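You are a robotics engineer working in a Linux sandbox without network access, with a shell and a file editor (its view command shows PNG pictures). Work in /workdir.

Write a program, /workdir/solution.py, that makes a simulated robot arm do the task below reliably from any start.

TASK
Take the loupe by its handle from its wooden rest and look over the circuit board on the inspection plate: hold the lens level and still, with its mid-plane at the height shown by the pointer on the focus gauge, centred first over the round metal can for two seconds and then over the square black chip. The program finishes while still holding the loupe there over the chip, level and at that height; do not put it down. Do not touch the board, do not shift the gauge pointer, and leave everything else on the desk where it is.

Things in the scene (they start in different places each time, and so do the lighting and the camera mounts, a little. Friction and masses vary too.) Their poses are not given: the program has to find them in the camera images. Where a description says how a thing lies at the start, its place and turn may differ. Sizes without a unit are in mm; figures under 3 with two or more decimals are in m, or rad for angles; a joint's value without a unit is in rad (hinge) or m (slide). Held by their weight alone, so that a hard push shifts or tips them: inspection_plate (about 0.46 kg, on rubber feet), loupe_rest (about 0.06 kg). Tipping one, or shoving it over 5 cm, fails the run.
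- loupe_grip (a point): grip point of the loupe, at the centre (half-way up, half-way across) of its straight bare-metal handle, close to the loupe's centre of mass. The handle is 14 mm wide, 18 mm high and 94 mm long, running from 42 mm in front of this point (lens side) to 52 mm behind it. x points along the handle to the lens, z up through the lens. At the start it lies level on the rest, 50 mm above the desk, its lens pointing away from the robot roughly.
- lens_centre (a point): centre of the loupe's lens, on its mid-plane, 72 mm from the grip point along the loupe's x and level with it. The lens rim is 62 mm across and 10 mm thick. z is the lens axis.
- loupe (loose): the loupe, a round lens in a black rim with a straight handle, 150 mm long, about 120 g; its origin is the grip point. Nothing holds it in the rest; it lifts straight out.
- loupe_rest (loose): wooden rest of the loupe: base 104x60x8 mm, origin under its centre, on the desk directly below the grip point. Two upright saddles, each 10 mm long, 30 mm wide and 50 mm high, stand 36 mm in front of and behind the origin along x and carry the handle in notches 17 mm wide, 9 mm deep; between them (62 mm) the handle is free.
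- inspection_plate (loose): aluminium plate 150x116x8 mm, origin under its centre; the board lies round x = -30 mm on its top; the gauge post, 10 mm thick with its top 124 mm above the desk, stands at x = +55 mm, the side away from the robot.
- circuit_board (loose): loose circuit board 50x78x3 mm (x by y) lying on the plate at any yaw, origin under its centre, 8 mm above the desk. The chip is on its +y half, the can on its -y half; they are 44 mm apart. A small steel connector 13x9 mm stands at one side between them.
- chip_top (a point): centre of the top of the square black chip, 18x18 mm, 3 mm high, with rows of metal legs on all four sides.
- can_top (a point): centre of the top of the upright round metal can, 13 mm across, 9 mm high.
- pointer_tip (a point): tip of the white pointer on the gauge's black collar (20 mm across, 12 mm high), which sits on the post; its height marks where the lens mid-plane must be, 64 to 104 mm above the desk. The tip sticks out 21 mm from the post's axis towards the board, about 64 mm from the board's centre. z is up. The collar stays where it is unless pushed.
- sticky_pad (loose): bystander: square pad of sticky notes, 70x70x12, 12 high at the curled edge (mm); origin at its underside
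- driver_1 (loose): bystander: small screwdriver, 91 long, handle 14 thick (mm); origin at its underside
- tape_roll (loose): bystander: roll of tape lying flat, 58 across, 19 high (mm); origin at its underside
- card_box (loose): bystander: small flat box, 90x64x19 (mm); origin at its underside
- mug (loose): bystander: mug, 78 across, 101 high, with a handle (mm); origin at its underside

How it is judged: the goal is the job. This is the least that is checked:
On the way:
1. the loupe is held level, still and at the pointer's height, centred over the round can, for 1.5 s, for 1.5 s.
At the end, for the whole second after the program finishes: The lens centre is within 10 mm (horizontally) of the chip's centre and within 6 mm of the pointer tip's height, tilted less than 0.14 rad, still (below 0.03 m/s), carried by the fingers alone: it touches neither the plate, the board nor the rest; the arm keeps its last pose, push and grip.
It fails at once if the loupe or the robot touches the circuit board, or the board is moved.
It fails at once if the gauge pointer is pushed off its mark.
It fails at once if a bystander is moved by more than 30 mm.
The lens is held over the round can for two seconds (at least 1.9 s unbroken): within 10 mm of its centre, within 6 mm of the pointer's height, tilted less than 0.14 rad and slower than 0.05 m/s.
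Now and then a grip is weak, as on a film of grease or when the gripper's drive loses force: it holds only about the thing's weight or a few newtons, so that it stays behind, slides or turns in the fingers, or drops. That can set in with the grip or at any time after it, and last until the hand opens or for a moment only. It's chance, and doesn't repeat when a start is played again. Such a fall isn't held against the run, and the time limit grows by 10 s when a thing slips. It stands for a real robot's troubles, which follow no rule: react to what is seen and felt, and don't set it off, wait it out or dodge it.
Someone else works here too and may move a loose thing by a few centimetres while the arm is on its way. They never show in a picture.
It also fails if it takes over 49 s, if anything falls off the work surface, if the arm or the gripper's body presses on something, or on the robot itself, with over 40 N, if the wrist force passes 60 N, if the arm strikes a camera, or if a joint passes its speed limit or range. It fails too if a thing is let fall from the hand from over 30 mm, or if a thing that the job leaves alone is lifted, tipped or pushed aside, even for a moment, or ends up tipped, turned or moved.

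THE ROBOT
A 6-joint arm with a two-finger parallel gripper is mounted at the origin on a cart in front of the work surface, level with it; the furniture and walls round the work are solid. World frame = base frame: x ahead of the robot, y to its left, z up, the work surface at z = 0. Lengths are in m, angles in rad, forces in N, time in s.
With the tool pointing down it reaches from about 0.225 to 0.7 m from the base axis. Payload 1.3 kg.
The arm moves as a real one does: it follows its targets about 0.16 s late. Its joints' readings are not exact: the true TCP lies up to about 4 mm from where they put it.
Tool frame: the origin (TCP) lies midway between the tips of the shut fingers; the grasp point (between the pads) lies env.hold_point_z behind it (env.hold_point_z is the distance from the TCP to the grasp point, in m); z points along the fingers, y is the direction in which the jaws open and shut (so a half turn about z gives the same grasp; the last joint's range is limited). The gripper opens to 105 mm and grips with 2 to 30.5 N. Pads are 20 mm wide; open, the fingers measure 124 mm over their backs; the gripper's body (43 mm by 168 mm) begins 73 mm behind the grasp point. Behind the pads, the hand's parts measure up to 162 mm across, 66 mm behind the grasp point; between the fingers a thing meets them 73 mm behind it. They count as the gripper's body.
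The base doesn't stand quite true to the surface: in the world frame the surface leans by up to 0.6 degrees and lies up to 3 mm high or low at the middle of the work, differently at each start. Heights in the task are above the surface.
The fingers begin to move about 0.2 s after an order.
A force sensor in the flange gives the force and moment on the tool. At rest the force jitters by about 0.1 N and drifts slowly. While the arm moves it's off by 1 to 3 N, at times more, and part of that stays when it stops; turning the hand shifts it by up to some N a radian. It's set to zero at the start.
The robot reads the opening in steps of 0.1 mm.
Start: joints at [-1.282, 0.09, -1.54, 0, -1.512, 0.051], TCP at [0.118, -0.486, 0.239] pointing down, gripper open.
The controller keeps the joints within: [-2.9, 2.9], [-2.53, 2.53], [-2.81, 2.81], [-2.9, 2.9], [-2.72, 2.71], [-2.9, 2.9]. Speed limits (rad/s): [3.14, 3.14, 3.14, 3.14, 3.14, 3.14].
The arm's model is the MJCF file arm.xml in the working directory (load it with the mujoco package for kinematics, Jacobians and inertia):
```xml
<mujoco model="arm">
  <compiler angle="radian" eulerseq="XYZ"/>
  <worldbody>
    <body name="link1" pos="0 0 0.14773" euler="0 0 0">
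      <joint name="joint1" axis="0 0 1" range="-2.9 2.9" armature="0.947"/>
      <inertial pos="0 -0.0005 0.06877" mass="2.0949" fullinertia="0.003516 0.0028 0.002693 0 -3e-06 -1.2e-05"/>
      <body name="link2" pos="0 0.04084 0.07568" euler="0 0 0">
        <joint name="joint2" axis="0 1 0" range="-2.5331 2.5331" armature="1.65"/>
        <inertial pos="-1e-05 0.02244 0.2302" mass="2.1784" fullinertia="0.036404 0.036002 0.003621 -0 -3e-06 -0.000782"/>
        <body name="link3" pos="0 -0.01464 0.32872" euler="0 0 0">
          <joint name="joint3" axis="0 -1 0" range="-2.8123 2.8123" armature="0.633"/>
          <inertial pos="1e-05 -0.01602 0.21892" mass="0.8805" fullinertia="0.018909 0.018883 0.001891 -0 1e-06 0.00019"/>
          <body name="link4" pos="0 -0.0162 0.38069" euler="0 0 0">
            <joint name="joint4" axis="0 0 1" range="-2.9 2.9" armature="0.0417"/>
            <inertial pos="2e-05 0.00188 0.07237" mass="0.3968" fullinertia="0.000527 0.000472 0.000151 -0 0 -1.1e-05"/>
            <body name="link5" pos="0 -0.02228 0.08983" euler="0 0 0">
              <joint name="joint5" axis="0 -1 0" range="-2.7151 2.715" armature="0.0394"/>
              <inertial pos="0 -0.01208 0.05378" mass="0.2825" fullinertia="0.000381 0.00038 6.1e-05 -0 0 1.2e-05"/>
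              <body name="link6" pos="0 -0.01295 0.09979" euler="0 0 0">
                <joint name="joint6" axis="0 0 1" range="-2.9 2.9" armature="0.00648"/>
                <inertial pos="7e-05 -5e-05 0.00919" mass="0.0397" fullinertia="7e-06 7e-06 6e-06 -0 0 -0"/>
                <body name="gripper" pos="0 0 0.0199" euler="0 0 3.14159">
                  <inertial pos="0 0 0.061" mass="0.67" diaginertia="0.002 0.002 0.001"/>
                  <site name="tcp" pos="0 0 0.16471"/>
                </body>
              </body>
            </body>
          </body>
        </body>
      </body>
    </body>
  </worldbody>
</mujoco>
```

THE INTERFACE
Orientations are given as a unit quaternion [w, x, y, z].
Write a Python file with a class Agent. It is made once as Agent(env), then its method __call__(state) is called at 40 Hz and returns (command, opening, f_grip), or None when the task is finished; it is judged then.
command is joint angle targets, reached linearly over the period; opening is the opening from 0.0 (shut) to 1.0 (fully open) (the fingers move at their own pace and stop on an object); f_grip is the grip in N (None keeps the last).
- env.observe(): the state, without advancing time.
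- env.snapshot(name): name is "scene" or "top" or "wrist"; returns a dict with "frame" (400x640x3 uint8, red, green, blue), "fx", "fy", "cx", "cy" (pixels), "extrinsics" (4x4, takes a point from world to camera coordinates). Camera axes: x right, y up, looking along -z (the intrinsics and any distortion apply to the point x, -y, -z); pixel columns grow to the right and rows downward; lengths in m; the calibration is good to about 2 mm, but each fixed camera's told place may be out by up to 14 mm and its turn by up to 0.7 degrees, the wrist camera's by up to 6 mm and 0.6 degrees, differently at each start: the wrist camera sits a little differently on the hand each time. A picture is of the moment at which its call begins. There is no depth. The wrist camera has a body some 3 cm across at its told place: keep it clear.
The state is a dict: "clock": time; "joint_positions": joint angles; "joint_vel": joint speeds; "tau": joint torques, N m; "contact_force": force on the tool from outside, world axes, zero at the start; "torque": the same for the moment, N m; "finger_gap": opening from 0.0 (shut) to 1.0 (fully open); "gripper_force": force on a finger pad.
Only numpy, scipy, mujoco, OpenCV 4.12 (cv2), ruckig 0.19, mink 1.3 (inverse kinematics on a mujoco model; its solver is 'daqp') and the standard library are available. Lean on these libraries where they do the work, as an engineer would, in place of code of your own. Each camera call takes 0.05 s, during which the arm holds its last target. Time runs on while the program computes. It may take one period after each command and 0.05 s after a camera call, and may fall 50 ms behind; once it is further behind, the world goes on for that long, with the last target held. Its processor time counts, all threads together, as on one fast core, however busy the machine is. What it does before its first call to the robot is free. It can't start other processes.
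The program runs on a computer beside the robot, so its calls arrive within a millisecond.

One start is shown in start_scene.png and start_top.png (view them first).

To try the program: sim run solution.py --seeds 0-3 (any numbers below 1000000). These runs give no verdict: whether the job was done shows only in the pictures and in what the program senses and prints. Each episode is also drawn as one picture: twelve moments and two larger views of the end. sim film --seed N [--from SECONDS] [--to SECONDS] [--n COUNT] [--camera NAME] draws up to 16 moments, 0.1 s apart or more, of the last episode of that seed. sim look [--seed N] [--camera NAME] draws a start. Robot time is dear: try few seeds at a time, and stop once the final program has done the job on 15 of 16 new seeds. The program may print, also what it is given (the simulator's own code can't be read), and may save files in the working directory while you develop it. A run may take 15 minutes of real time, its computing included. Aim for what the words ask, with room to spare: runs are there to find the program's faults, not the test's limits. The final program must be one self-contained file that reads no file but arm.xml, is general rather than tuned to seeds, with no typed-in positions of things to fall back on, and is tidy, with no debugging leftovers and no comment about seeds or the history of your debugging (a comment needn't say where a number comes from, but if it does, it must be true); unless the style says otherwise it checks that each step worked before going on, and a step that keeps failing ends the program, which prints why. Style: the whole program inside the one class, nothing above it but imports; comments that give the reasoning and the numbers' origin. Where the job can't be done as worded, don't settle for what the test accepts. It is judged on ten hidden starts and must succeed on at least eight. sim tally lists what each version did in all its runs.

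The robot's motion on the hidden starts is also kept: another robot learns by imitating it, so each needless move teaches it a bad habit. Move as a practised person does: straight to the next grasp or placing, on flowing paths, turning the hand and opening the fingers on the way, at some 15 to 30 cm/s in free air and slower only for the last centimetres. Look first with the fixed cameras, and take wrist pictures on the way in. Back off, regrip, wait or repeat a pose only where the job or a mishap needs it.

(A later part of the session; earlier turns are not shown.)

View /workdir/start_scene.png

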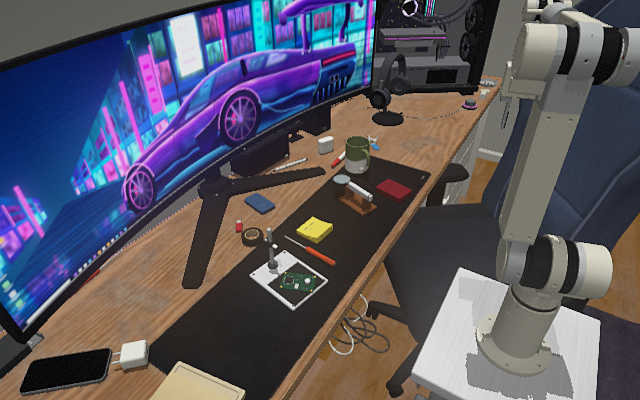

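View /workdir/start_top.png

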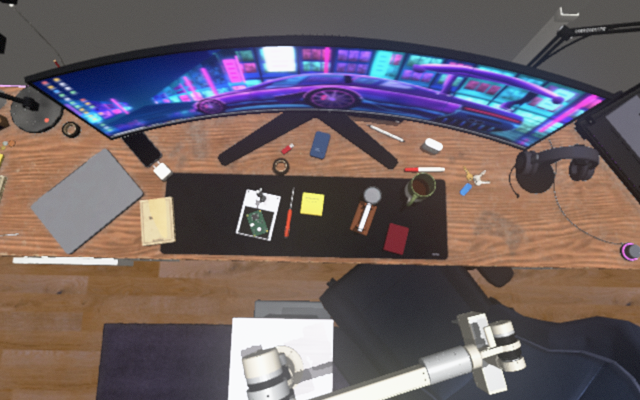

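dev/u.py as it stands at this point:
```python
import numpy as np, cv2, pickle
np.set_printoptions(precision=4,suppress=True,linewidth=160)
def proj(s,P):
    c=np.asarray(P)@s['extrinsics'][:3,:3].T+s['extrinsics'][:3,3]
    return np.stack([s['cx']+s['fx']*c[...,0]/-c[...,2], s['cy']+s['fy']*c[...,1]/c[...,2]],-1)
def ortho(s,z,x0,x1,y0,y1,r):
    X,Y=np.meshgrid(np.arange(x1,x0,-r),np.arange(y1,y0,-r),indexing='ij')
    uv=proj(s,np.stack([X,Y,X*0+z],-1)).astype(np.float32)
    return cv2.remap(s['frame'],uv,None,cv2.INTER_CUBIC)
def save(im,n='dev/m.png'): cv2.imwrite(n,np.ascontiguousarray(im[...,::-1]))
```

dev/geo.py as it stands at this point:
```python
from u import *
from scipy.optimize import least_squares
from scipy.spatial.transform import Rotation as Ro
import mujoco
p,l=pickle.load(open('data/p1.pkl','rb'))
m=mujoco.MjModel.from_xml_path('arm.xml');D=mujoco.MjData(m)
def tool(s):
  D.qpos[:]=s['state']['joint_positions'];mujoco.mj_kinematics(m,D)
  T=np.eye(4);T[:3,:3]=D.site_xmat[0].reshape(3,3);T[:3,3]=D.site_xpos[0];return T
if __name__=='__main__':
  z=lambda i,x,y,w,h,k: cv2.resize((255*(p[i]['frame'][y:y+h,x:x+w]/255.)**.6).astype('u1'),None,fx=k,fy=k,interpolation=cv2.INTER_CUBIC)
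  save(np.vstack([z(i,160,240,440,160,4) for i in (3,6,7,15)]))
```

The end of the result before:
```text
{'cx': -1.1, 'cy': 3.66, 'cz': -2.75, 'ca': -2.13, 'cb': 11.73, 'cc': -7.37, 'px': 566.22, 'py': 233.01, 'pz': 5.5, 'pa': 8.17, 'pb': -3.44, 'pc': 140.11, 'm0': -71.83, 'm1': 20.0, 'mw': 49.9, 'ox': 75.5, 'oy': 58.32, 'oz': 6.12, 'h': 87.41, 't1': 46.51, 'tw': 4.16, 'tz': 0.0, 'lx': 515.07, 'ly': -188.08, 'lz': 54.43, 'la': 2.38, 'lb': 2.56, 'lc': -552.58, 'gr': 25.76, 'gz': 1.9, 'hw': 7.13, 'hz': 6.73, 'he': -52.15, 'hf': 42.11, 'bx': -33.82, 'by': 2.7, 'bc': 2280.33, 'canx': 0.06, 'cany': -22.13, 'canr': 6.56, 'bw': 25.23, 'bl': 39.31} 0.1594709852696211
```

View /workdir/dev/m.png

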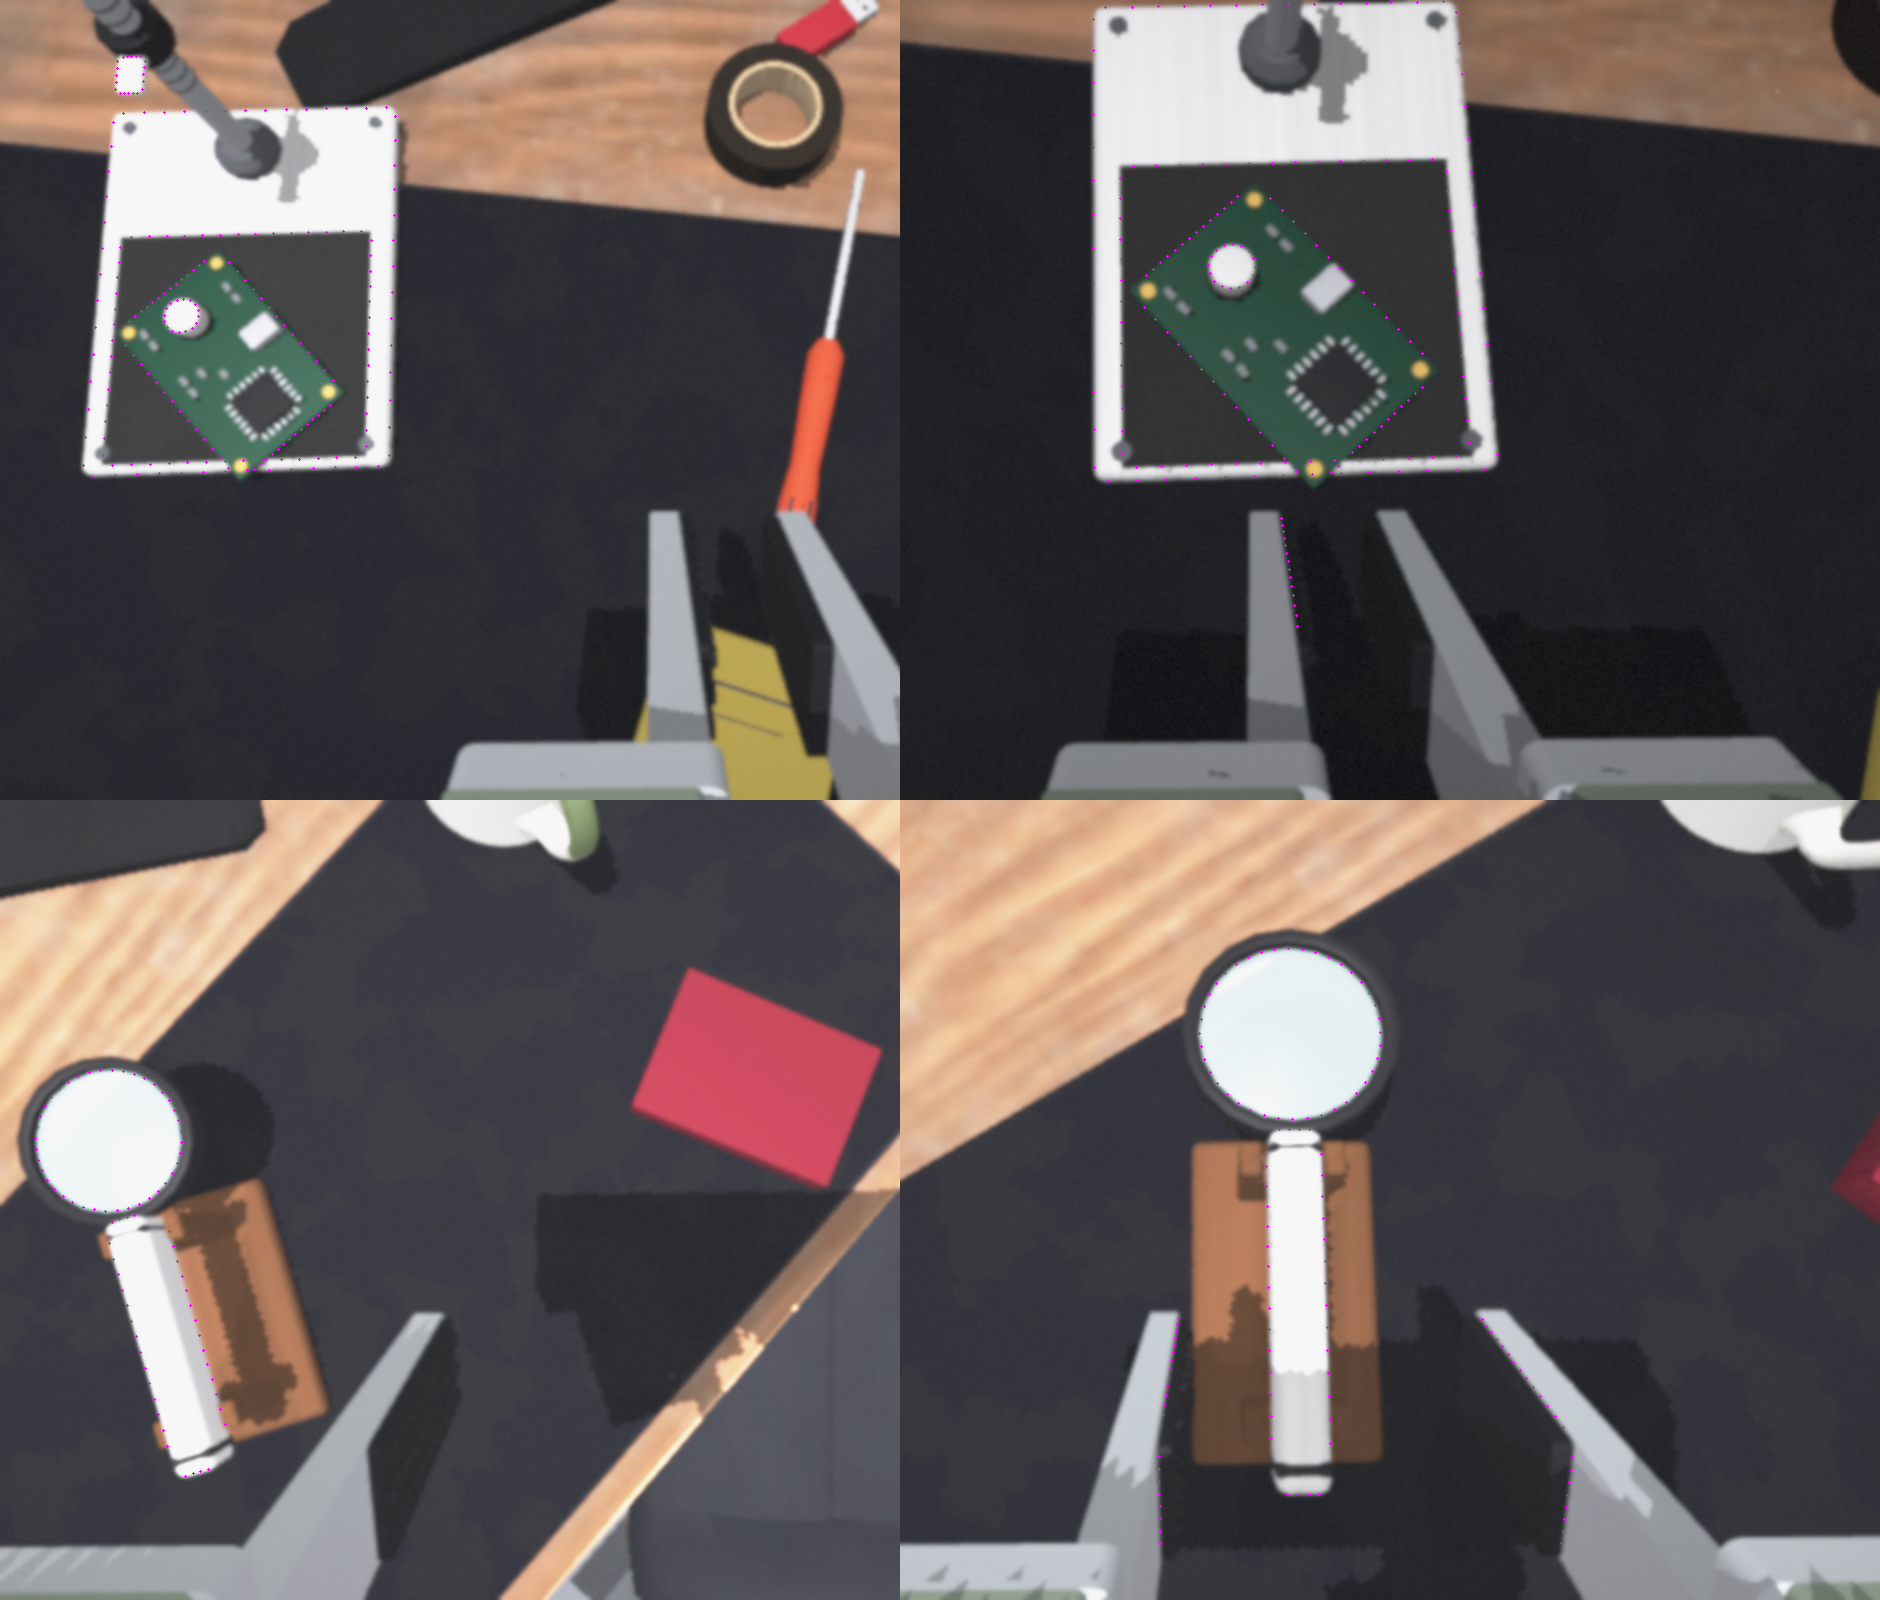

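```bash
cd /workdir; cat > solution.py <<'E'
import cv2
import mink
import mujoco
import numpy as np
import ruckig
from scipy.spatial.transform import Rotation


class Agent:
    """Takes the loupe from its rest and holds it over the can, then over the chip."""

    PERIOD = 0.025
    STROKE = 0.105
    LEAN = 0.52
    GRASP_DEPTH = 0.014
    OPEN = 0.050
    GRIP = 28.0
    LENS = np.array([0.072, 0.0, 0.0])
    CAN = np.array([0.0, -0.022, 0.012])
    CHIP = np.array([0.0, 0.022, 0.006])
    CARRY = 0.155
    HEIGHTS = np.arange(0.058, 0.1101, 0.0005)

    class Failed(Exception):
        pass

    def __init__(self, env):
        cv2.setNumThreads(1)
        self.env = env
        self.arm = mink.Configuration(mujoco.MjModel.from_xml_path("arm.xml"))
        self.sensed = mink.Configuration(self.arm.model)
        self.task = mink.FrameTask("tcp", "site", position_cost=1.0, orientation_cost=0.3)
        self.limits = [mink.ConfigurationLimit(self.arm.model)]
        self.state = env.observe()
        self.arm.update(self.state["joint_positions"])
        self.planner = ruckig.Ruckig(5, self.PERIOD)
        self.motion, self.next_motion = ruckig.InputParameter(5), ruckig.OutputParameter(5)
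        self.motion.current_position = self.motion.target_position = self.coordinates(self.hand())
        self.motion.per_dof_synchronization = 2 * [ruckig.Synchronization.Time] + 3 * [ruckig.Synchronization.No]
        self.set_pace(0.27, 0.2)
        self.periods = 1
        self.opening = self.STROKE
        self.mount = np.eye(4)
        self.last_picture = -1.0
        self.loupe = self.held = self.plate = self.board = None
        self.board_seen = False
        self.pointer_votes = np.zeros_like(self.HEIGHTS)
        self.can_done = False
        self.program = self.run()

    def __call__(self, state):
        self.state = state
        try:
            next(self.program)
            self.advance()
        except StopIteration:
            return None
        except self.Failed as reason:
            print(f"Stopped at {state['clock']:.1f} s: {reason}")
            return None
        return self.arm.q, self.opening / self.STROKE, self.GRIP

    # ------------------------------------------------------------------ the job

    def run(self):
        self.survey()
        for _ in range(4):
            if (yield from self.pick()) and (yield from self.inspect()):
                return
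            yield from self.recover()
        raise self.Failed("the loupe keeps slipping from the grip")

    def survey(self):
        top, scene, wrist = (self.picture(name) for name in ("top", "scene", "wrist"))
        self.calibrate(wrist)
        ahead, reach = (0.48, 0.0), (0.22, 0.6)
        self.loupe, score = self.search(top, "white", self.loupe_edges(), self.pose([*ahead, 0.05]), reach, 1.3, 0.003)
        if score < 0.3:
            raise self.Failed("the top camera shows no loupe")
        self.plate, score = self.search(top, "white", self.plate_edges(), self.pose([*ahead, 0.0]), reach, 1.0, 0.003)
        if score < 0.3:
            raise self.Failed("the top camera shows no inspection plate")
        self.plate, _ = self.fit(top, "white", self.plate_edges, self.plate, (0.01, 0.01, 0.002, 0.01, 0.01, 0.1), (2, 1))
        self.board = self.pose([-0.030, 0.0, 0.008])
        self.find_board(top, self.plate)
        plate = self.find_plate(scene)
        if plate is not None:
            self.pointer_votes += self.pointer_evidence(scene, plate)

    def pick(self):
        self.opening = self.OPEN
        self.held = None
        seen, deadline = -1.0, self.now() + 9.0
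        while True:
            goal = self.grasp_pose()
            away = self.steer(goal, floor=goal[2, 3] + 0.03, ceiling=0.25, arch=0.37)
            above = self.commanded()[2, 3] - goal[2, 3]
            self.set_pace(0.27, 0.2 if above > 0.035 else 0.1)
            if away < 0.002 and above < 0.003 and self.now() - seen < 0.4:
                break
            if self.now() > deadline:
                raise self.Failed("the wrist camera gives no steady view of the loupe")
            if away < 0.25 and self.picture_due():
                if self.track_loupe((yield from self.wrist_picture())):
                    seen = self.now()
            yield
        self.steer(goal)
        self.opening = 0.0
        deadline = self.now() + 1.2
        while self.now() < deadline and self.state["gripper_force"] < 0.7 * self.GRIP:
            yield
        self.held = np.linalg.inv(self.hand()) @ self.loupe
        self.held[1, 3] = 0.0
        return self.track_held((yield from self.wrist_picture()))

    def inspect(self):
        floor = self.commanded()[2, 3] + 0.02
        if not self.can_done:
            if not (yield from self.hover(self.CAN, 2.3, floor)):
                return False
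            self.can_done, floor = True, None
        return (yield from self.hover(self.CHIP, 0.5, floor))

    def hover(self, part, seconds, floor):
        deadline = self.now() + 12.0
        aim = since = None
        while True:
            target = self.lens_target(part)
            goal = self.hover_pose(target)
            if aim is None or self.lens_shift(aim, goal) > 0.0015:
                aim = goal
            lens = self.apply(self.commanded() @ self.held, self.LENS)
            safe = aim[2, 3] + 0.14 - self.pointer_height()
            if self.gauge_in_way(lens, target) and np.hypot(*(lens - target)[:2]) > 0.006:
                self.steer(aim, floor=safe - 0.005, ceiling=self.CARRY, arch=10.0)
            else:
                self.steer(aim, floor=floor or 0.0, ceiling=self.CARRY, arch=0.25 if floor else 0.0)
            if floor and self.commanded()[2, 3] > floor:
                floor = 1e-3
            self.set_pace(0.25 if floor else 0.12, 0.2)
            if self.on_target(target):
                since = since or self.now()
            else:
                since = None
            if self.picture_due():
                view = yield from self.wrist_picture()
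                if not self.track_held(view):
                    return False
                self.track_plate(view)
                if since and self.now() - since > seconds and self.on_target(self.lens_target(part)):
                    return True
            if self.now() > deadline:
                raise self.Failed("the lens does not settle over the board")
            yield

    def recover(self):
        raise self.Failed("slip")
        yield

    # ------------------------------------------------------------------ where to go

    def grasp_pose(self):
        return self.hand_pose(self.loupe[:3, 3], self.heading(self.loupe), self.LEAN)

    def pointer_height(self):
        return self.HEIGHTS[self.pointer_votes.argmax()]

    def lens_target(self, part):
        target = self.apply(self.plate @ self.board, part)
        target[2] = self.apply(self.plate, [0.0, 0.0, self.pointer_height()])[2]
        return target

    def hover_pose(self, target):
        centre = self.apply(self.plate, [-0.030, 0.0, 0.0])
        pitch = np.arctan2(-self.held[2, 0], self.held[0, 0])
        hand = self.hand_pose([0, 0, 0], np.arctan2(centre[1], centre[0]), -pitch)
        hand[:3, 3] = target - self.apply(hand @ self.held, self.LENS)
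        return hand

    def lens_shift(self, a, b):
        return max(np.linalg.norm(self.apply(a @ self.held, p) - self.apply(b @ self.held, p)) for p in (self.LENS, 0 * self.LENS))

    def gauge_in_way(self, start, end):
        path = self.apply(np.linalg.inv(self.plate), np.linspace(start, end, 40))
        room = np.minimum(np.hypot(path[:, 0] - 0.038, path[:, 1]) - 0.006, np.hypot(path[:, 0] - 0.055, path[:, 1]) - 0.012) - 0.031
        return room.min() < min(0.015, room[0], room[-1]) - 0.002

    def on_target(self, target):
        loupe = self.hand() @ self.held
        error = self.apply(loupe, self.LENS) - target
        speed = np.linalg.norm(self.sensed.get_frame_jacobian("tcp", "site")[:3] @ self.state["joint_vel"])
        return np.hypot(*error[:2]) < 0.004 and abs(error[2]) < 0.0025 and loupe[2, 2] > np.cos(0.07) and speed < 0.02

    # ------------------------------------------------------------------ motion

    def now(self):
        return self.state["clock"]

    def hand(self):
        self.sensed.update(self.state["joint_positions"])
        tcp = self.sensed.get_transform_frame_to_world("tcp", "site").as_matrix()
        return tcp @ self.pose([0.0, 0.0, -self.GRASP_DEPTH])

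    def hand_pose(self, position, yaw, lean):
        pose = self.pose(position)
        pose[:3, :3] = Rotation.from_euler("ZYX", [yaw, -lean, np.pi]).as_matrix()
        return pose

    def coordinates(self, hand):
        x, y, z = hand[:3, 3]
        bearing = np.arctan2(y, x)
        yaw = np.arctan2(hand[0, 1], -hand[1, 1])
        return [np.hypot(x, y), bearing, z, (yaw - bearing + np.pi) % (2 * np.pi) - np.pi, np.arctan2(hand[2, 0], -hand[2, 2])]

    def commanded(self):
        radius, bearing, z, turn, lean = self.motion.current_position
        return self.hand_pose([radius * np.cos(bearing), radius * np.sin(bearing), z], bearing + turn, lean)

    def set_pace(self, across, vertical):
        radius = self.motion.current_position[0]
        self.motion.max_velocity = [0.7 * across, across / radius, vertical, 0.8, 0.5]
        self.motion.max_acceleration = [0.6, 1.3, 0.8, 2.0, 1.5]
        self.motion.max_jerk = [5.0, 10.0, 8.0, 15.0, 10.0]

    def steer(self, goal, floor=0.0, ceiling=0.0, arch=0.0):
        target, current = np.array(self.coordinates(goal)), np.array(self.motion.current_position)
        away = np.linalg.norm((target - current) * [1.0, current[0], 0.0, 0.03, 0.03])
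        target[2] = max(target[2], min(ceiling, target[2] + arch * np.sqrt(max(away - 0.002, 0.0))))
        if current[2] < floor and away > 0.008:
            target[[0, 1, 3, 4]] = current[[0, 1, 3, 4]]
            target[2] = max(target[2], floor + 0.005)
        self.motion.target_position = target
        return away

    def advance(self):
        for _ in range(self.periods):
            self.planner.update(self.motion, self.next_motion)
            self.next_motion.pass_to_input(self.motion)
        self.periods = 1
        tcp = self.commanded() @ self.pose([0.0, 0.0, self.GRASP_DEPTH])
        self.task.set_target(mink.SE3.from_matrix(tcp))
        for _ in range(2):
            velocity = mink.solve_ik(self.arm, [self.task], self.PERIOD, "daqp", damping=1e-5, limits=self.limits)
            self.arm.integrate_inplace(velocity, self.PERIOD)
        if np.linalg.norm(self.task.compute_error(self.arm)[:3]) > 0.01:
            raise self.Failed("the path leads out of the arm's reach")

    # ------------------------------------------------------------------ pictures

    def picture_due(self):
        return self.now() - self.last_picture > 0.17

    def wrist_picture(self):
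        self.periods = 2
        yield
        self.last_picture = self.now()
        self.periods = 2
        return self.picture("wrist")

    def picture(self, name):
        view = dict(self.env.snapshot(name), hand=self.hand(), gap=self.state["finger_gap"] * self.STROKE)
        red, green, blue = cv2.split(view["frame"])
        view["white"] = cv2.min(cv2.min(red, green), blue).astype(np.float32)
        view["green"] = 4.0 * cv2.subtract(green, red).astype(np.float32)
        view["clear"] = np.zeros(red.shape, np.uint8)
        view["clear"][2:-2, 2:-2] = 1
        if name == "wrist":
            view["extrinsics"] = view["extrinsics"] @ view["hand"] @ self.mount @ np.linalg.inv(view["hand"])
        return view

    def calibrate(self, view):
        def pads(_):
            y, tip = view["gap"] / 2 + 0.00245, self.GRASP_DEPTH
            return np.vstack([edge for s in (-1, 1) for edge in (
                self.line([0.0093, s * y, tip - 0.004], [0.0093, s * y, tip - 0.042], [0, s, 0], 14),
                self.line([0.007, s * y, tip - 0.046], [-0.007, s * y, tip - 0.046], [0, s, 0], 10),
                self.line([0.0093, s * (y + 0.001), tip], [0.0093, s * (y + 0.004), tip], [0, 0, -1], 4))])

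        slack = (0.004, 0.004, 0.004, 0.006, 0.006, 0.006)
        starts = [view["hand"] @ self.pose([x, y, 0.0]) for x in (0, -0.004, 0.004) for y in (0, -0.004, 0.004)]
        fingers, share = max((self.fit(view, "white", pads, start, slack, (12, 5, 2)) for start in starts), key=lambda f: f[1])
        if share < 0.6:
            raise self.Failed("the wrist camera does not show the finger pads")
        self.mount = np.linalg.inv(view["hand"]) @ fingers

    def blank(self, view, pose, points):
        hull = cv2.convexHull(np.clip(self.project(view, self.apply(pose, points)), -2000, 2000).astype(np.int32))
        cv2.fillConvexPoly(view["clear"], hull, 0)

    def blank_fingers(self, view):
        inner = view["gap"] / 2
        for s in (-1, 1):
            self.blank(view, view["hand"], [[x, s * (inner + y), self.GRASP_DEPTH + z] for x in (-0.011, 0.011)
                                            for y, z in ((0, 0.001), (0.009, 0.001), (0, -0.07), (0.016, -0.07))])
        view["clear"][350:] = 0

    def track_loupe(self, view):
        self.blank_fingers(view)
        if self.visible(view, self.apply(self.loupe, self.loupe_edges()[:, :3])).mean() < 0.6:
            return False
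        slack = (0.02, 0.02, 0.005, 0.01, 0.01, 0.2)
        pose, share = self.fit(view, "white", self.loupe_edges, self.loupe, slack, (6, 3, 2))
        if share < 0.7:
            pose, _ = self.search(view, "white", self.loupe_edges(), self.loupe, (0.07, 0.07), 0.5, 0.002)
            pose, share = self.fit(view, "white", self.loupe_edges, pose, slack, (10, 5, 2))
        if share >= 0.7:
            self.loupe = pose
        return share >= 0.7

    def track_held(self, view):
        self.blank_fingers(view)
        if not 0.011 < view["gap"] < 0.017:
            return False
        slack = (0.01, 0.001, 0.01, 0.01, 0.3, 0.02)
        pose, share = self.fit(view, "white", self.loupe_edges, view["hand"] @ self.held, slack, (12, 5, 2))
        if share < 0.6:
            return False
        self.held = np.linalg.inv(view["hand"]) @ pose
        self.blank(view, pose, np.vstack([self.ring([0.072, 0, z], 0.034, 16)[:, :3] for z in (-0.005, 0.005)]))
        self.blank(view, pose, [[x, y, z] for x in (-0.054, 0.044) for y in (-0.009, 0.009) for z in (-0.009, 0.009)])
        return True

    def find_plate(self, view):
        slack = (0.02, 0.02, 0.006, 0.01, 0.01, 0.2)
        pose, share = self.fit(view, "white", self.plate_edges, self.plate, slack, (5, 3, 2))
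        if share < 0.7:
            pose, _ = self.search(view, "white", self.plate_edges(), self.plate, (0.07, 0.07), 0.4, 0.002)
            pose, share = self.fit(view, "white", self.plate_edges, pose, slack, (6, 3, 2))
        return pose if share >= 0.7 else None

    def track_plate(self, view):
        if self.visible(view, self.apply(self.plate, self.plate_edges()[:, :3])).mean() < 0.45:
            return
        plate = self.find_plate(view)
        if plate is None:
            return
        self.plate = plate
        self.pointer_votes += self.pointer_evidence(view, plate)
        self.board_seen |= self.find_board(view, plate)

    def find_board(self, view, plate):
        pose = plate @ self.board
        if self.visible(view, self.apply(pose, np.vstack([self.board_edges()[:, :3]]))).mean() < 0.8:
            return False
        slack = (0.01, 0.01, 0.0002, 0.002, 0.002, 0.2)
        pose, share = self.fit(view, "green", self.board_edges, pose, slack, (4, 2))
        if share < 0.75 or not self.board_seen:
            pose, _ = self.search(view, "green", self.board_edges(), plate @ self.board, (0.03, 0.03), np.pi / 2, 0.002)
            pose, share = self.fit(view, "green", self.board_edges, pose, slack, (4, 2))
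        ends = [pose, pose @ self.pose([0, 0, 0], np.pi)]
        tops = [self.apply(end, self.ring(self.CAN, 0.003, 8)[:, :3]) for end in ends]
        bright = [self.sample(view["white"], self.project(view, top)).mean() for top in tops]
        if share < 0.75 or max(bright) < 1.8 * min(bright) or not self.visible(view, np.vstack(tops)).all():
            return False
        self.board = np.linalg.inv(plate) @ ends[int(np.argmax(bright))]
        return True

    def pointer_evidence(self, view, plate):
        eye = np.linalg.inv(view["extrinsics"] @ plate)[:3, 3]
        facing = np.arctan2(eye[1], eye[0] - 0.055)
        collar = self.ring([0.055, 0.0, 0.0], 0.010, 24)
        flank = np.abs(collar[:, 6:8] @ [np.cos(facing), np.sin(facing)]) < 0.5
        collar = collar[flank & (collar[:, 0] > 0.047)] * [1, 1, 1, 1, 1, 1, -1, -1, -1]
        edges = np.vstack([self.rectangle(0.034, 0.0465, 0.004, 0.0, 1, 5, 0.0015), collar])
        stack = np.tile(edges, (len(self.HEIGHTS), 1))
        stack[:, 2] += np.repeat(self.HEIGHTS, len(edges))
        pixels, normals = self.project_edges(view, plate, stack)
        step = self.sample(view["white"], pixels + normals) - self.sample(view["white"], pixels - normals)
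        white = np.median(self.sample(view["white"], self.project(view, self.apply(plate, self.ring([0.045, 0, 0.008], 0.022, 16)[:, :3]))))
        step *= self.visible(view, self.apply(plate, stack[:, :3])) / max(white, 60.0)
        return np.clip(step, -0.1, 0.6).reshape(len(self.HEIGHTS), -1).mean(axis=1)

    # ------------------------------------------------------------------ edge models

    def loupe_edges(self, eye=(0.0, 0.0, 1.0)):
        sides = [self.line([-0.040, s * 0.007, z], [0.035, s * 0.007, z], [0, -s, 0], 14)
                 for s in (-1, 1) for z in [0.007 if s * eye[1] < 0.007 else -0.007]]
        ends = [self.line([x, -0.004, 0.007], [x, 0.004, 0.007], [s, 0, 0], 3) for x, s in ((-0.052, 1), (0.042, -1))]
        return np.vstack([self.ring([0.072, 0.0, 0.002], 0.0258, 48), *sides, *ends])

    def plate_edges(self, eye=None):
        return np.vstack([self.rectangle(-0.072, 0.020, 0.050, 0.008, -1, 16, 0.007),
                          self.rectangle(-0.0754, 0.0754, 0.0583, 0.0062, 1, 16, 0.005)])

    def board_edges(self, eye=None):
        return self.rectangle(-0.0252, 0.0252, 0.0392, 0.003, 1, 12, 0.007)

    @staticmethod
    def line(start, end, bright, count):
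        along = np.subtract(end, start) / np.linalg.norm(np.subtract(end, start))
        return np.hstack([np.linspace(start, end, count), np.tile([*along, *bright], (count, 1))])

    @staticmethod
    def ring(centre, radius, count):
        angle = np.linspace(0.0, 2 * np.pi, count, endpoint=False)
        out = np.column_stack([np.cos(angle), np.sin(angle), np.zeros(count)])
        return np.hstack([centre + radius * out, out[:, [1, 0, 2]] * [-1, 1, 0], -out])

    def rectangle(self, x0, x1, half, z, inside, count, corner):
        return np.vstack(
            [self.line([x0 + corner, s * half, z], [x1 - corner, s * half, z], [0, -s * inside, 0], count) for s in (-1, 1)]
            + [self.line([x, corner - half, z], [x, half - corner, z], [s * inside, 0, 0], count) for x, s in ((x0, 1), (x1, -1))])

    # ------------------------------------------------------------------ model fitting

    def search(self, view, channel, edges, guess, reach, swing, cell):
        size = int(np.hypot(edges[:, 0], edges[:, 1]).max() / cell) + 2
        xs, ys = (guess[i, 3] + cell * np.arange(-n, n + 1) for i, n in enumerate(int(r / cell) + size for r in reach))
        ground = np.stack(np.broadcast_arrays(xs[:, None], ys, guess[2, 3] + edges[:, 2].mean()), axis=-1)
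        pixels = self.project(view, ground).astype(np.float32)
        plan = cv2.remap(view[channel], pixels, None, cv2.INTER_LINEAR)
        clear = cv2.erode(cv2.remap(view["clear"], pixels, None, cv2.INTER_NEAREST), None)
        slope = np.dstack([cv2.Sobel(plan, cv2.CV_32F, 0, 1), cv2.Sobel(plan, cv2.CV_32F, 1, 0)])
        slope *= (clear / (cv2.magnitude(slope[..., 0], slope[..., 1]) + 120.0))[..., None]
        best, best_score = guess, -1.0
        for yaw in self.heading(guess) + np.linspace(-swing, swing, 2 * int(swing / 0.08) + 1):
            turn = self.pose([0, 0, 0], yaw)[:2, :2]
            cells = np.rint(edges[:, :2] @ turn.T / cell).astype(int) + size
            template = np.zeros((2 * size + 1, 2 * size + 1, 2), np.float32)
            np.add.at(template, tuple(cells.T), edges[:, 6:8] @ turn.T / len(edges))
            _, score, _, (j, i) = cv2.minMaxLoc(cv2.matchTemplate(slope, template, cv2.TM_CCORR))
            if score > best_score:
                best, best_score = self.pose([xs[i + size], ys[j + size], guess[2, 3]], yaw), score
        return best, best_score

    def fit(self, view, channel, model, start, slack, spans):
        edges = model(np.linalg.inv(view["extrinsics"] @ start)[:3, 3])
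        stiffness = np.diag(1.0 / np.square(slack))
        change, pose = np.zeros(6), start
        for span in spans:
            pixels, normals = self.project_edges(view, pose, edges)
            offsets = np.arange(-span - 2, span + 3)
            profile = self.sample(view[channel], pixels[:, None] + offsets[:, None] * normals[:, None])
            rise = profile[:, 2:] - profile[:, :-2]
            peak = rise[:, 1:-1].argmax(axis=1) + 1
            before, top, after = (rise[np.arange(len(peak)), peak + k] for k in (-1, 0, 1))
            found = peak - span - 1 + np.clip(0.5 * (before - after) / np.minimum(before - 2 * top + after, -1e-6), -1, 1)
            points = self.apply(pose, edges[:, :3])
            seen = self.visible(view, points)
            usable = seen & (top > 15.0)
            pull = np.column_stack([((self.project(view, points + 1e-4 * axis) - pixels) * normals).sum(axis=1) / 1e-4
                                    for axis in pose[:3, :3].T])
            jacobian = np.hstack([pull, np.cross(edges[:, :3], pull)])
            step, error = np.zeros(6), found
            for scale in (span, span / 2, span / 4, span / 4):
                weighted = jacobian.T * (usable / (1.0 + (error / scale) ** 2))
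                step = np.linalg.solve(weighted @ jacobian + stiffness, weighted @ found - stiffness @ change)
                error = found - jacobian @ step
            change += step
            move = self.pose(change[:3])
            move[:3, :3] = Rotation.from_rotvec(change[3:]).as_matrix()
            pose = start @ move
        return pose, (usable & (np.abs(error) < 1.2)).sum() / max(seen.sum(), 0.35 * len(edges))

    def project_edges(self, view, pose, edges):
        pixels = self.project(view, self.apply(pose, edges[:, :3]))
        along, bright = (self.project(view, self.apply(pose, edges[:, :3] + 1e-4 * edges[:, k:k + 3])) - pixels for k in (3, 6))
        normals = along[:, ::-1] * [-1, 1] / np.linalg.norm(along, axis=1, keepdims=True)
        return pixels, normals * np.sign((normals * bright).sum(axis=1, keepdims=True))

    def project(self, view, points):
        local = self.apply(view["extrinsics"], points)
        depth = np.maximum(-local[..., 2:], 1e-3)
        return local[..., :2] / depth * [view["fx"], -view["fy"]] + [view["cx"], view["cy"]]

    def visible(self, view, points):
        return self.sample(view["clear"], self.project(view, points)) > 0

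    @staticmethod
    def sample(image, pixels):
        grid = pixels.reshape(len(pixels), -1, 2).astype(np.float32)
        return cv2.remap(image, grid, None, cv2.INTER_LINEAR).reshape(pixels.shape[:-1])

    @staticmethod
    def pose(position, yaw=0.0):
        pose = np.eye(4)
        pose[:2, :2] = [[np.cos(yaw), -np.sin(yaw)], [np.sin(yaw), np.cos(yaw)]]
        pose[:3, 3] = position
        return pose

    @staticmethod
    def apply(pose, points):
        return np.asarray(points) @ pose[:3, :3].T + pose[:3, 3]

    @staticmethod
    def heading(pose):
        return np.arctan2(pose[1, 0], pose[0, 0])
E
cat > dev/off.py <<'E'
import sys,time;sys.path.insert(0,'.')
from u import *
from solution import Agent
from scipy.spatial.transform import Rotation as Ro
def ps(T): return None if T is None else np.r_[T[:3,3]*1000,Ro.from_matrix(T[:3,:3]).as_rotvec()*1000].round(1)
class Env:
    def __init__(s,d): s.d=d
    def observe(s): return s.d['state']
    def snapshot(s,n): return s.d[n]
class A(Agent):
    def fit(s,v,c,m,*a):
        r=super().fit(v,c,m,*a)
        if m.__name__!='pads': print('   fit',m.__name__,ps(r[0]),round(r[1],2))
        return r
    def search(s,*a):
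        t=time.time();r=super().search(*a);print('   search',ps(r[0]),round(r[1],2),round(time.time()-t,3));return r
    def pointer_evidence(s,*a):
        e=super().pointer_evidence(*a);k=e.argmax();print('   pointer',s.HEIGHTS[k].round(4),e[k].round(2),e[abs(s.HEIGHTS-s.HEIGHTS[k])>.006].max().round(2));return e
if __name__=='__main__':
  for i in(1,0):
    d=pickle.load(open(f'data/p0_{i}.pkl','rb'));a=A(Env(d));t=time.time();a.survey();print('survey',time.time()-t,ps(a.mount),ps(a.board))
    print(a.coordinates(a.hand()),abs(a.commanded()-a.hand()).max())
  p,l=pickle.load(open('data/p1.pkl','rb'))
  for i in range(4,16):
    a.env.d['wrist']=p[i];a.state=p[i]['state'];t=time.time();v=a.picture('wrist');print(i)
    if i<11: a.track_loupe(v)
    else: a.blank_fingers(v);a.track_plate(v);print(ps(a.board))
    print('   t',round(time.time()-t,3))
E
python dev/off.py
```

```text
   search [519.  156.   50.    0.    0.  -81.3] 0.76 0.295
   search [ 537.  -129.     0.     0.     0.   -83.3] 0.65 0.203
   fit plate_edges [ 536.3 -127.1   -0.1    0.1    0.   -55.6] 0.88
   fit board_edges [ 506.1 -120.8    7.9    0.1   -0.  -167.6] 0.85
   search [ 506.4 -121.5    7.9    0.     0.  -221. ] 0.59 0.039
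   fit board_edges [ 506.1 -120.7    7.9   -0.    -0.  -207.2] 0.81
   fit plate_edges [ 552.  -135.8   -3.4    3.3    5.1  -50.7] 0.99
   pointer 0.0805 0.52 0.13
survey 0.5775632858276367 [-1.1 -4.2 -2.   1.5  0.7 -2. ] [ -30.5    4.7    8.    -0.1   -0.  -151.6]
[np.float64(0.4993686682904817), np.float64(-1.3329920024378248), np.float64(0.25119949587710355), np.float64(-2.1264238670326563e-05), np.float64(-0.0027325227814104756)] 3.328714511352353e-05
   search [ 519.  -189.    50.     0.     0.  -568.8] 0.73 0.285
   search [576.  234.    0.    0.    0.  166.7] 0.7 0.192
   fit plate_edges [575.3 232.5   0.1   0.3  -0.8 134.3] 0.96
   fit board_edges [544.8 230.6   8.1   0.4  -0.8 -82.4] 0.42
   search [ 543.6  230.5    8.1    0.     0.  -692.4] 0.63 0.037
   fit board_edges [ 542.9  230.9    8.1    0.    -0.  -710. ] 0.9
   fit plate_edges [575.9 227.1   0.4   1.3  -1.5 141.7] 0.48
   search [559.3 224.5   0.1   0.    0.  134.3] 0.75 0.029
   fit plate_edges [558.3 225.1   1.1   2.5   1.9 134.2] 0.99
   pointer 0.088 0.45 0.04
survey 0.5780837535858154 [-2.   1.8 -2.6  3.2  0.5 -3.1] [ -32.3    2.8    8.     0.8    0.7 2297.3]
[np.float64(0.4993717492361879), np.float64(-1.3329881952492602), np.float64(0.2512159659871753), np.float64(1.2576609149661522e-06), np.float64(-0.0027035995181370924)] 1.4959215248429693e-05
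4
   t 0.003
5
   fit loupe_edges [ 517.2 -188.6   57.    -4.     3.6 -563.8] 0.99
   t 0.007
6
   fit loupe_edges [ 515.4 -186.9   56.    -0.7    8.3 -560.8] 1.0
   t 0.003
7
   fit loupe_edges [ 515.5 -187.7   55.     7.6    8.4 -561.8] 1.0
   t 0.003
8
   fit loupe_edges [ 515.5 -187.9   55.    12.8    9.3 -562.5] 1.0
   t 0.003
9
   fit loupe_edges [ 515.5 -187.8   55.    16.8   11.2 -563.7] 1.0
   t 0.003
10
   fit loupe_edges [ 515.1 -187.6   54.1   22.5   11.7 -566.1] 0.98
   t 0.002
11
[ -32.3    2.8    8.     0.8    0.7 2297.3]
   t 0.001
12
   fit plate_edges [567.6 233.7   8.3  10.3  -3.9 127.8] 0.95
   pointer 0.0865 0.29 0.03
   fit board_edges [ 533.9  231.6   16.2    1.6  -13.8 2410.3] 1.0
   search [ 533.1  232.2   16.2    0.     0.  2425.1] 0.73 0.034
   fit board_edges [ 533.9  231.6   16.2   -0.1   -0.7 2413.1] 1.0
[ -33.6    2.3    8.1   -0.2   13.1 2285.3]
   t 0.042
13
   fit plate_edges [566.9 234.    6.5  12.4  -2.9 129.9] 0.95
   pointer 0.0875 0.3 0.05
   fit board_edges [ 533.   232.1   14.5    2.1   -3.  2412.3] 1.0
[ -33.8    2.6    8.1   -0.4   12.7 2282.4]
   t 0.006
14
   fit plate_edges [566.1 233.7   5.3  16.6  -1.6 130.9] 0.96
   pointer 0.088 0.34 0.11
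   fit board_edges [ 532.2  231.9   13.3    5.8   -7.3 2409.9] 0.96
[ -33.9    2.8    8.1   -0.5   12.6 2278.9]
   t 0.006
15
   fit plate_edges [566.3 233.    5.8  20.6   0.  131.2] 0.95
   pointer 0.058 0.01 0.0
   fit board_edges [ 532.3  231.3   14.     9.9  -11.3 2408.7] 0.96
[ -33.9    2.9    8.1   -0.4   12.5 2277.5]
   t 0.006
```

```bash
cd /workdir; python - <<'E'
s=open('solution.py').read()
s=s.replace('self.loupe_edges, self.loupe, slack, (6, 3, 2))','self.loupe_edges, self.levelled(self.loupe), slack, (6, 3, 2))')
s=s.replace('self.plate_edges, self.plate, slack, (5, 3, 2))','self.plate_edges, self.levelled(self.plate), slack, (5, 3, 2))')
s=s.replace('self.board = np.linalg.inv(plate) @ ends[int(np.argmax(bright))]','self.board = self.levelled(np.linalg.inv(plate) @ ends[int(np.argmax(bright))])\n        self.board[2, 3] = 0.008')
s+='''
    def levelled(self, pose):
        return self.pose(pose[:3, 3], self.heading(pose))
'''
open('solution.py','w').write(s)
E
cat > dev/wrap.txt <<'E'

import pickle, time, os
Base = Agent
class Agent(Base):
    def __init__(s, env):
        s.L=[];s.P=[];s.ev=[];super().__init__(env)
    def note(s,*a): s.ev.append((round(s.now(),2),)+a)
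    def ps(s,T): return None if T is None else np.r_[T[:3,3]*1000,Rotation.from_matrix(T[:3,:3]).as_rotvec()*1000].round(1).tolist()
    def picture(s,n):
        v=super().picture(n);s.P.append(dict({k:x for k,x in v.items() if k not in('white','green','clear')},name=n,state=s.state));return v
    def fit(s,v,c,m,*a):
        r=super().fit(v,c,m,*a)
        if m.__name__!='pads': s.note('fit',m.__name__,s.ps(r[0]),round(r[1],2));s.P[-1].setdefault('fits',[]).append((m.__name__,r,v['extrinsics']))
        return r
    def search(s,*a,**k):
        r=super().search(*a,**k);s.note('search',s.ps(r[0]),round(r[1],2));return r
    def pointer_evidence(s,*a):
        e=super().pointer_evidence(*a);k=e.argmax();s.note('pointer',round(s.HEIGHTS[k]*1000,1),round(e[k],2),round(e[abs(s.HEIGHTS-s.HEIGHTS[k])>.006].max(),2));return e
    def track_held(s,v,*a):
        r=super().track_held(v,*a);H=s.held;s.note('held',r,(H[:3,3]*1000).round(1).tolist(),round(np.arctan2(-H[2,0],H[0,0]),3),round(v['gap']*1000,1),round(s.state['gripper_force'],1));return r
    def recover(s,*a):
        print('recover at',s.now());s.note('recover');return (yield from super().recover(*a))
    def inject(s,r): return r
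    def __call__(s,st):
        t=time.process_time()
        try: r=super().__call__(st)
        except Exception:
            import traceback;traceback.print_exc();r=None
        if r is not None: r=s.inject(r)
        s.L.append((st,s.arm.q,s.hand(),s.commanded(),s.opening,time.process_time()-t))
        if r is None:
            for n in('scene','top'): s.picture(n)
            n=len(os.listdir('data'));pickle.dump(dict(L=s.L,P=s.P,ev=s.ev,plate=s.plate,board=s.board,held=s.held,mount=s.mount,votes=s.pointer_votes),open(f'data/r{n}.pkl','wb'))
            pe=[e[2:] for e in s.ev if e[1]=='pointer' and e[3]>.12];hs=[e for e in s.ev if e[1]=='held']
            print('log',n,'can',s.can_done,'h',round(s.pointer_height()*1000,1),[(float(a),float(b)) for a,b,c in pe],'board',s.board_seen,'searches',[e[0] for e in s.ev if e[1]=='search'][2:])
            if hs: print('held first/last',*hs[0][3:],'|',*hs[-1][3:],'err',((s.apply(s.hand()@s.held,s.LENS)-s.lens_target(s.CHIP))*1000).round(1) if s.held is not None else None)
        return r
E
cat > dev/show.py <<'E'
from u import *
import sys
d=pickle.load(open(f'data/r{sys.argv[1]}.pkl','rb'));a,b=(map(float,sys.argv[2:4]) if len(sys.argv)>2 else (0,99))
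for e in d['ev']:
    if a<=e[0]<=b: print(*e)
E
cat > dev/traj.py <<'E'
from u import *
import sys
d=pickle.load(open(f'data/r{sys.argv[1]}.pkl','rb'));a,b=map(float,sys.argv[2:4]);k=int(sys.argv[4]);L=d['L']
for i in range(1,len(L),k):
    st,q,H,C,op,ct=L[i];t=st['clock']
    if a<=t<=b: print(round(t,3),(H[:3,3]*1000).round(1),'v',round(np.linalg.norm(H[:3,3]-L[i-1][2][:3,3])/(t-L[i-1][0]['clock']),3),'gap',round(st['finger_gap']*105,1),round(st['gripper_force'],1),st['contact_force'].round(1),st['torque'].round(2),q.round(2))
print('max cpu',sorted([(round(l[5],3),round(l[0]['clock'],2)) for l in L])[-6:],np.median([l[5] for l in L]))
E
cat > dev/go.sh <<'E'
cat solution.py dev/wrap.txt $2 > dev/logged.py; sim run dev/logged.py --seeds $1
E
sh dev/go.sh 0-1
```

```text
seed 0: ran (11.92 s, 0.52 s of it while the program computed)
  peaks (forces smoothed over 0.04 s; joint_speed as a share of its limit): {'wrist_N': 3.48, 'joint_speed': 0.33}
  printed:
    log 3 can True h 87.5 [(88.0, 0.44999998807907104), (87.0, 0.2800000011920929), (86.0, 0.20999999344348907), (87.5, 0.1599999964237213), (87.5, 0.1599999964237213), (87.5, 0.1599999964237213), (87.5, 0.1899999976158142), (87.5, 0.17000000178813934), (87.5, 0.17000000178813934), (87.5, 0.17000000178813934), (87.5, 0.17000000178813934), (87.5, 0.17000000178813934), (87.5, 0.17000000178813934), (87.5, 0.17000000178813934), (87.5, 0.17000000178813934), (87.5, 0.17000000178813934), (87.5, 0.1599999964237213)] board True searches [0.0, 0.0, 5.67]
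    held first/last [-0.5, -0.1, 0.4] -0.54 13.8 28.0 | [-0.5, -0.2, 0.4] -0.54 13.8 28.0 err [-0.3  0.1 -0.5]
seed 1: ran (13.09 s, 0.47 s of it while the program computed)
  peaks (forces smoothed over 0.04 s; joint_speed as a share of its limit): {'wrist_N': 2.3, 'joint_speed': 0.46}
  printed:
    log 4 can True h 82.0 [(80.0, 0.5299999713897705), (82.5, 0.27000001072883606), (82.5, 0.23999999463558197), (81.5, 0.2800000011920929)] board True searches [0.0, 3.72, 6.64, 6.64]
    held first/last [0.5, -0.0, -1.9] -0.545 13.8 28.0 | [0.6, 0.8, -1.9] -0.546 13.8 28.0 err [ 0.5 -0.3 -0. ]
seed 0 drawn, picture: /workdir/pics/film_5_0.png
seed 1 drawn, picture: /workdir/pics/film_5_1.png
2 run
```

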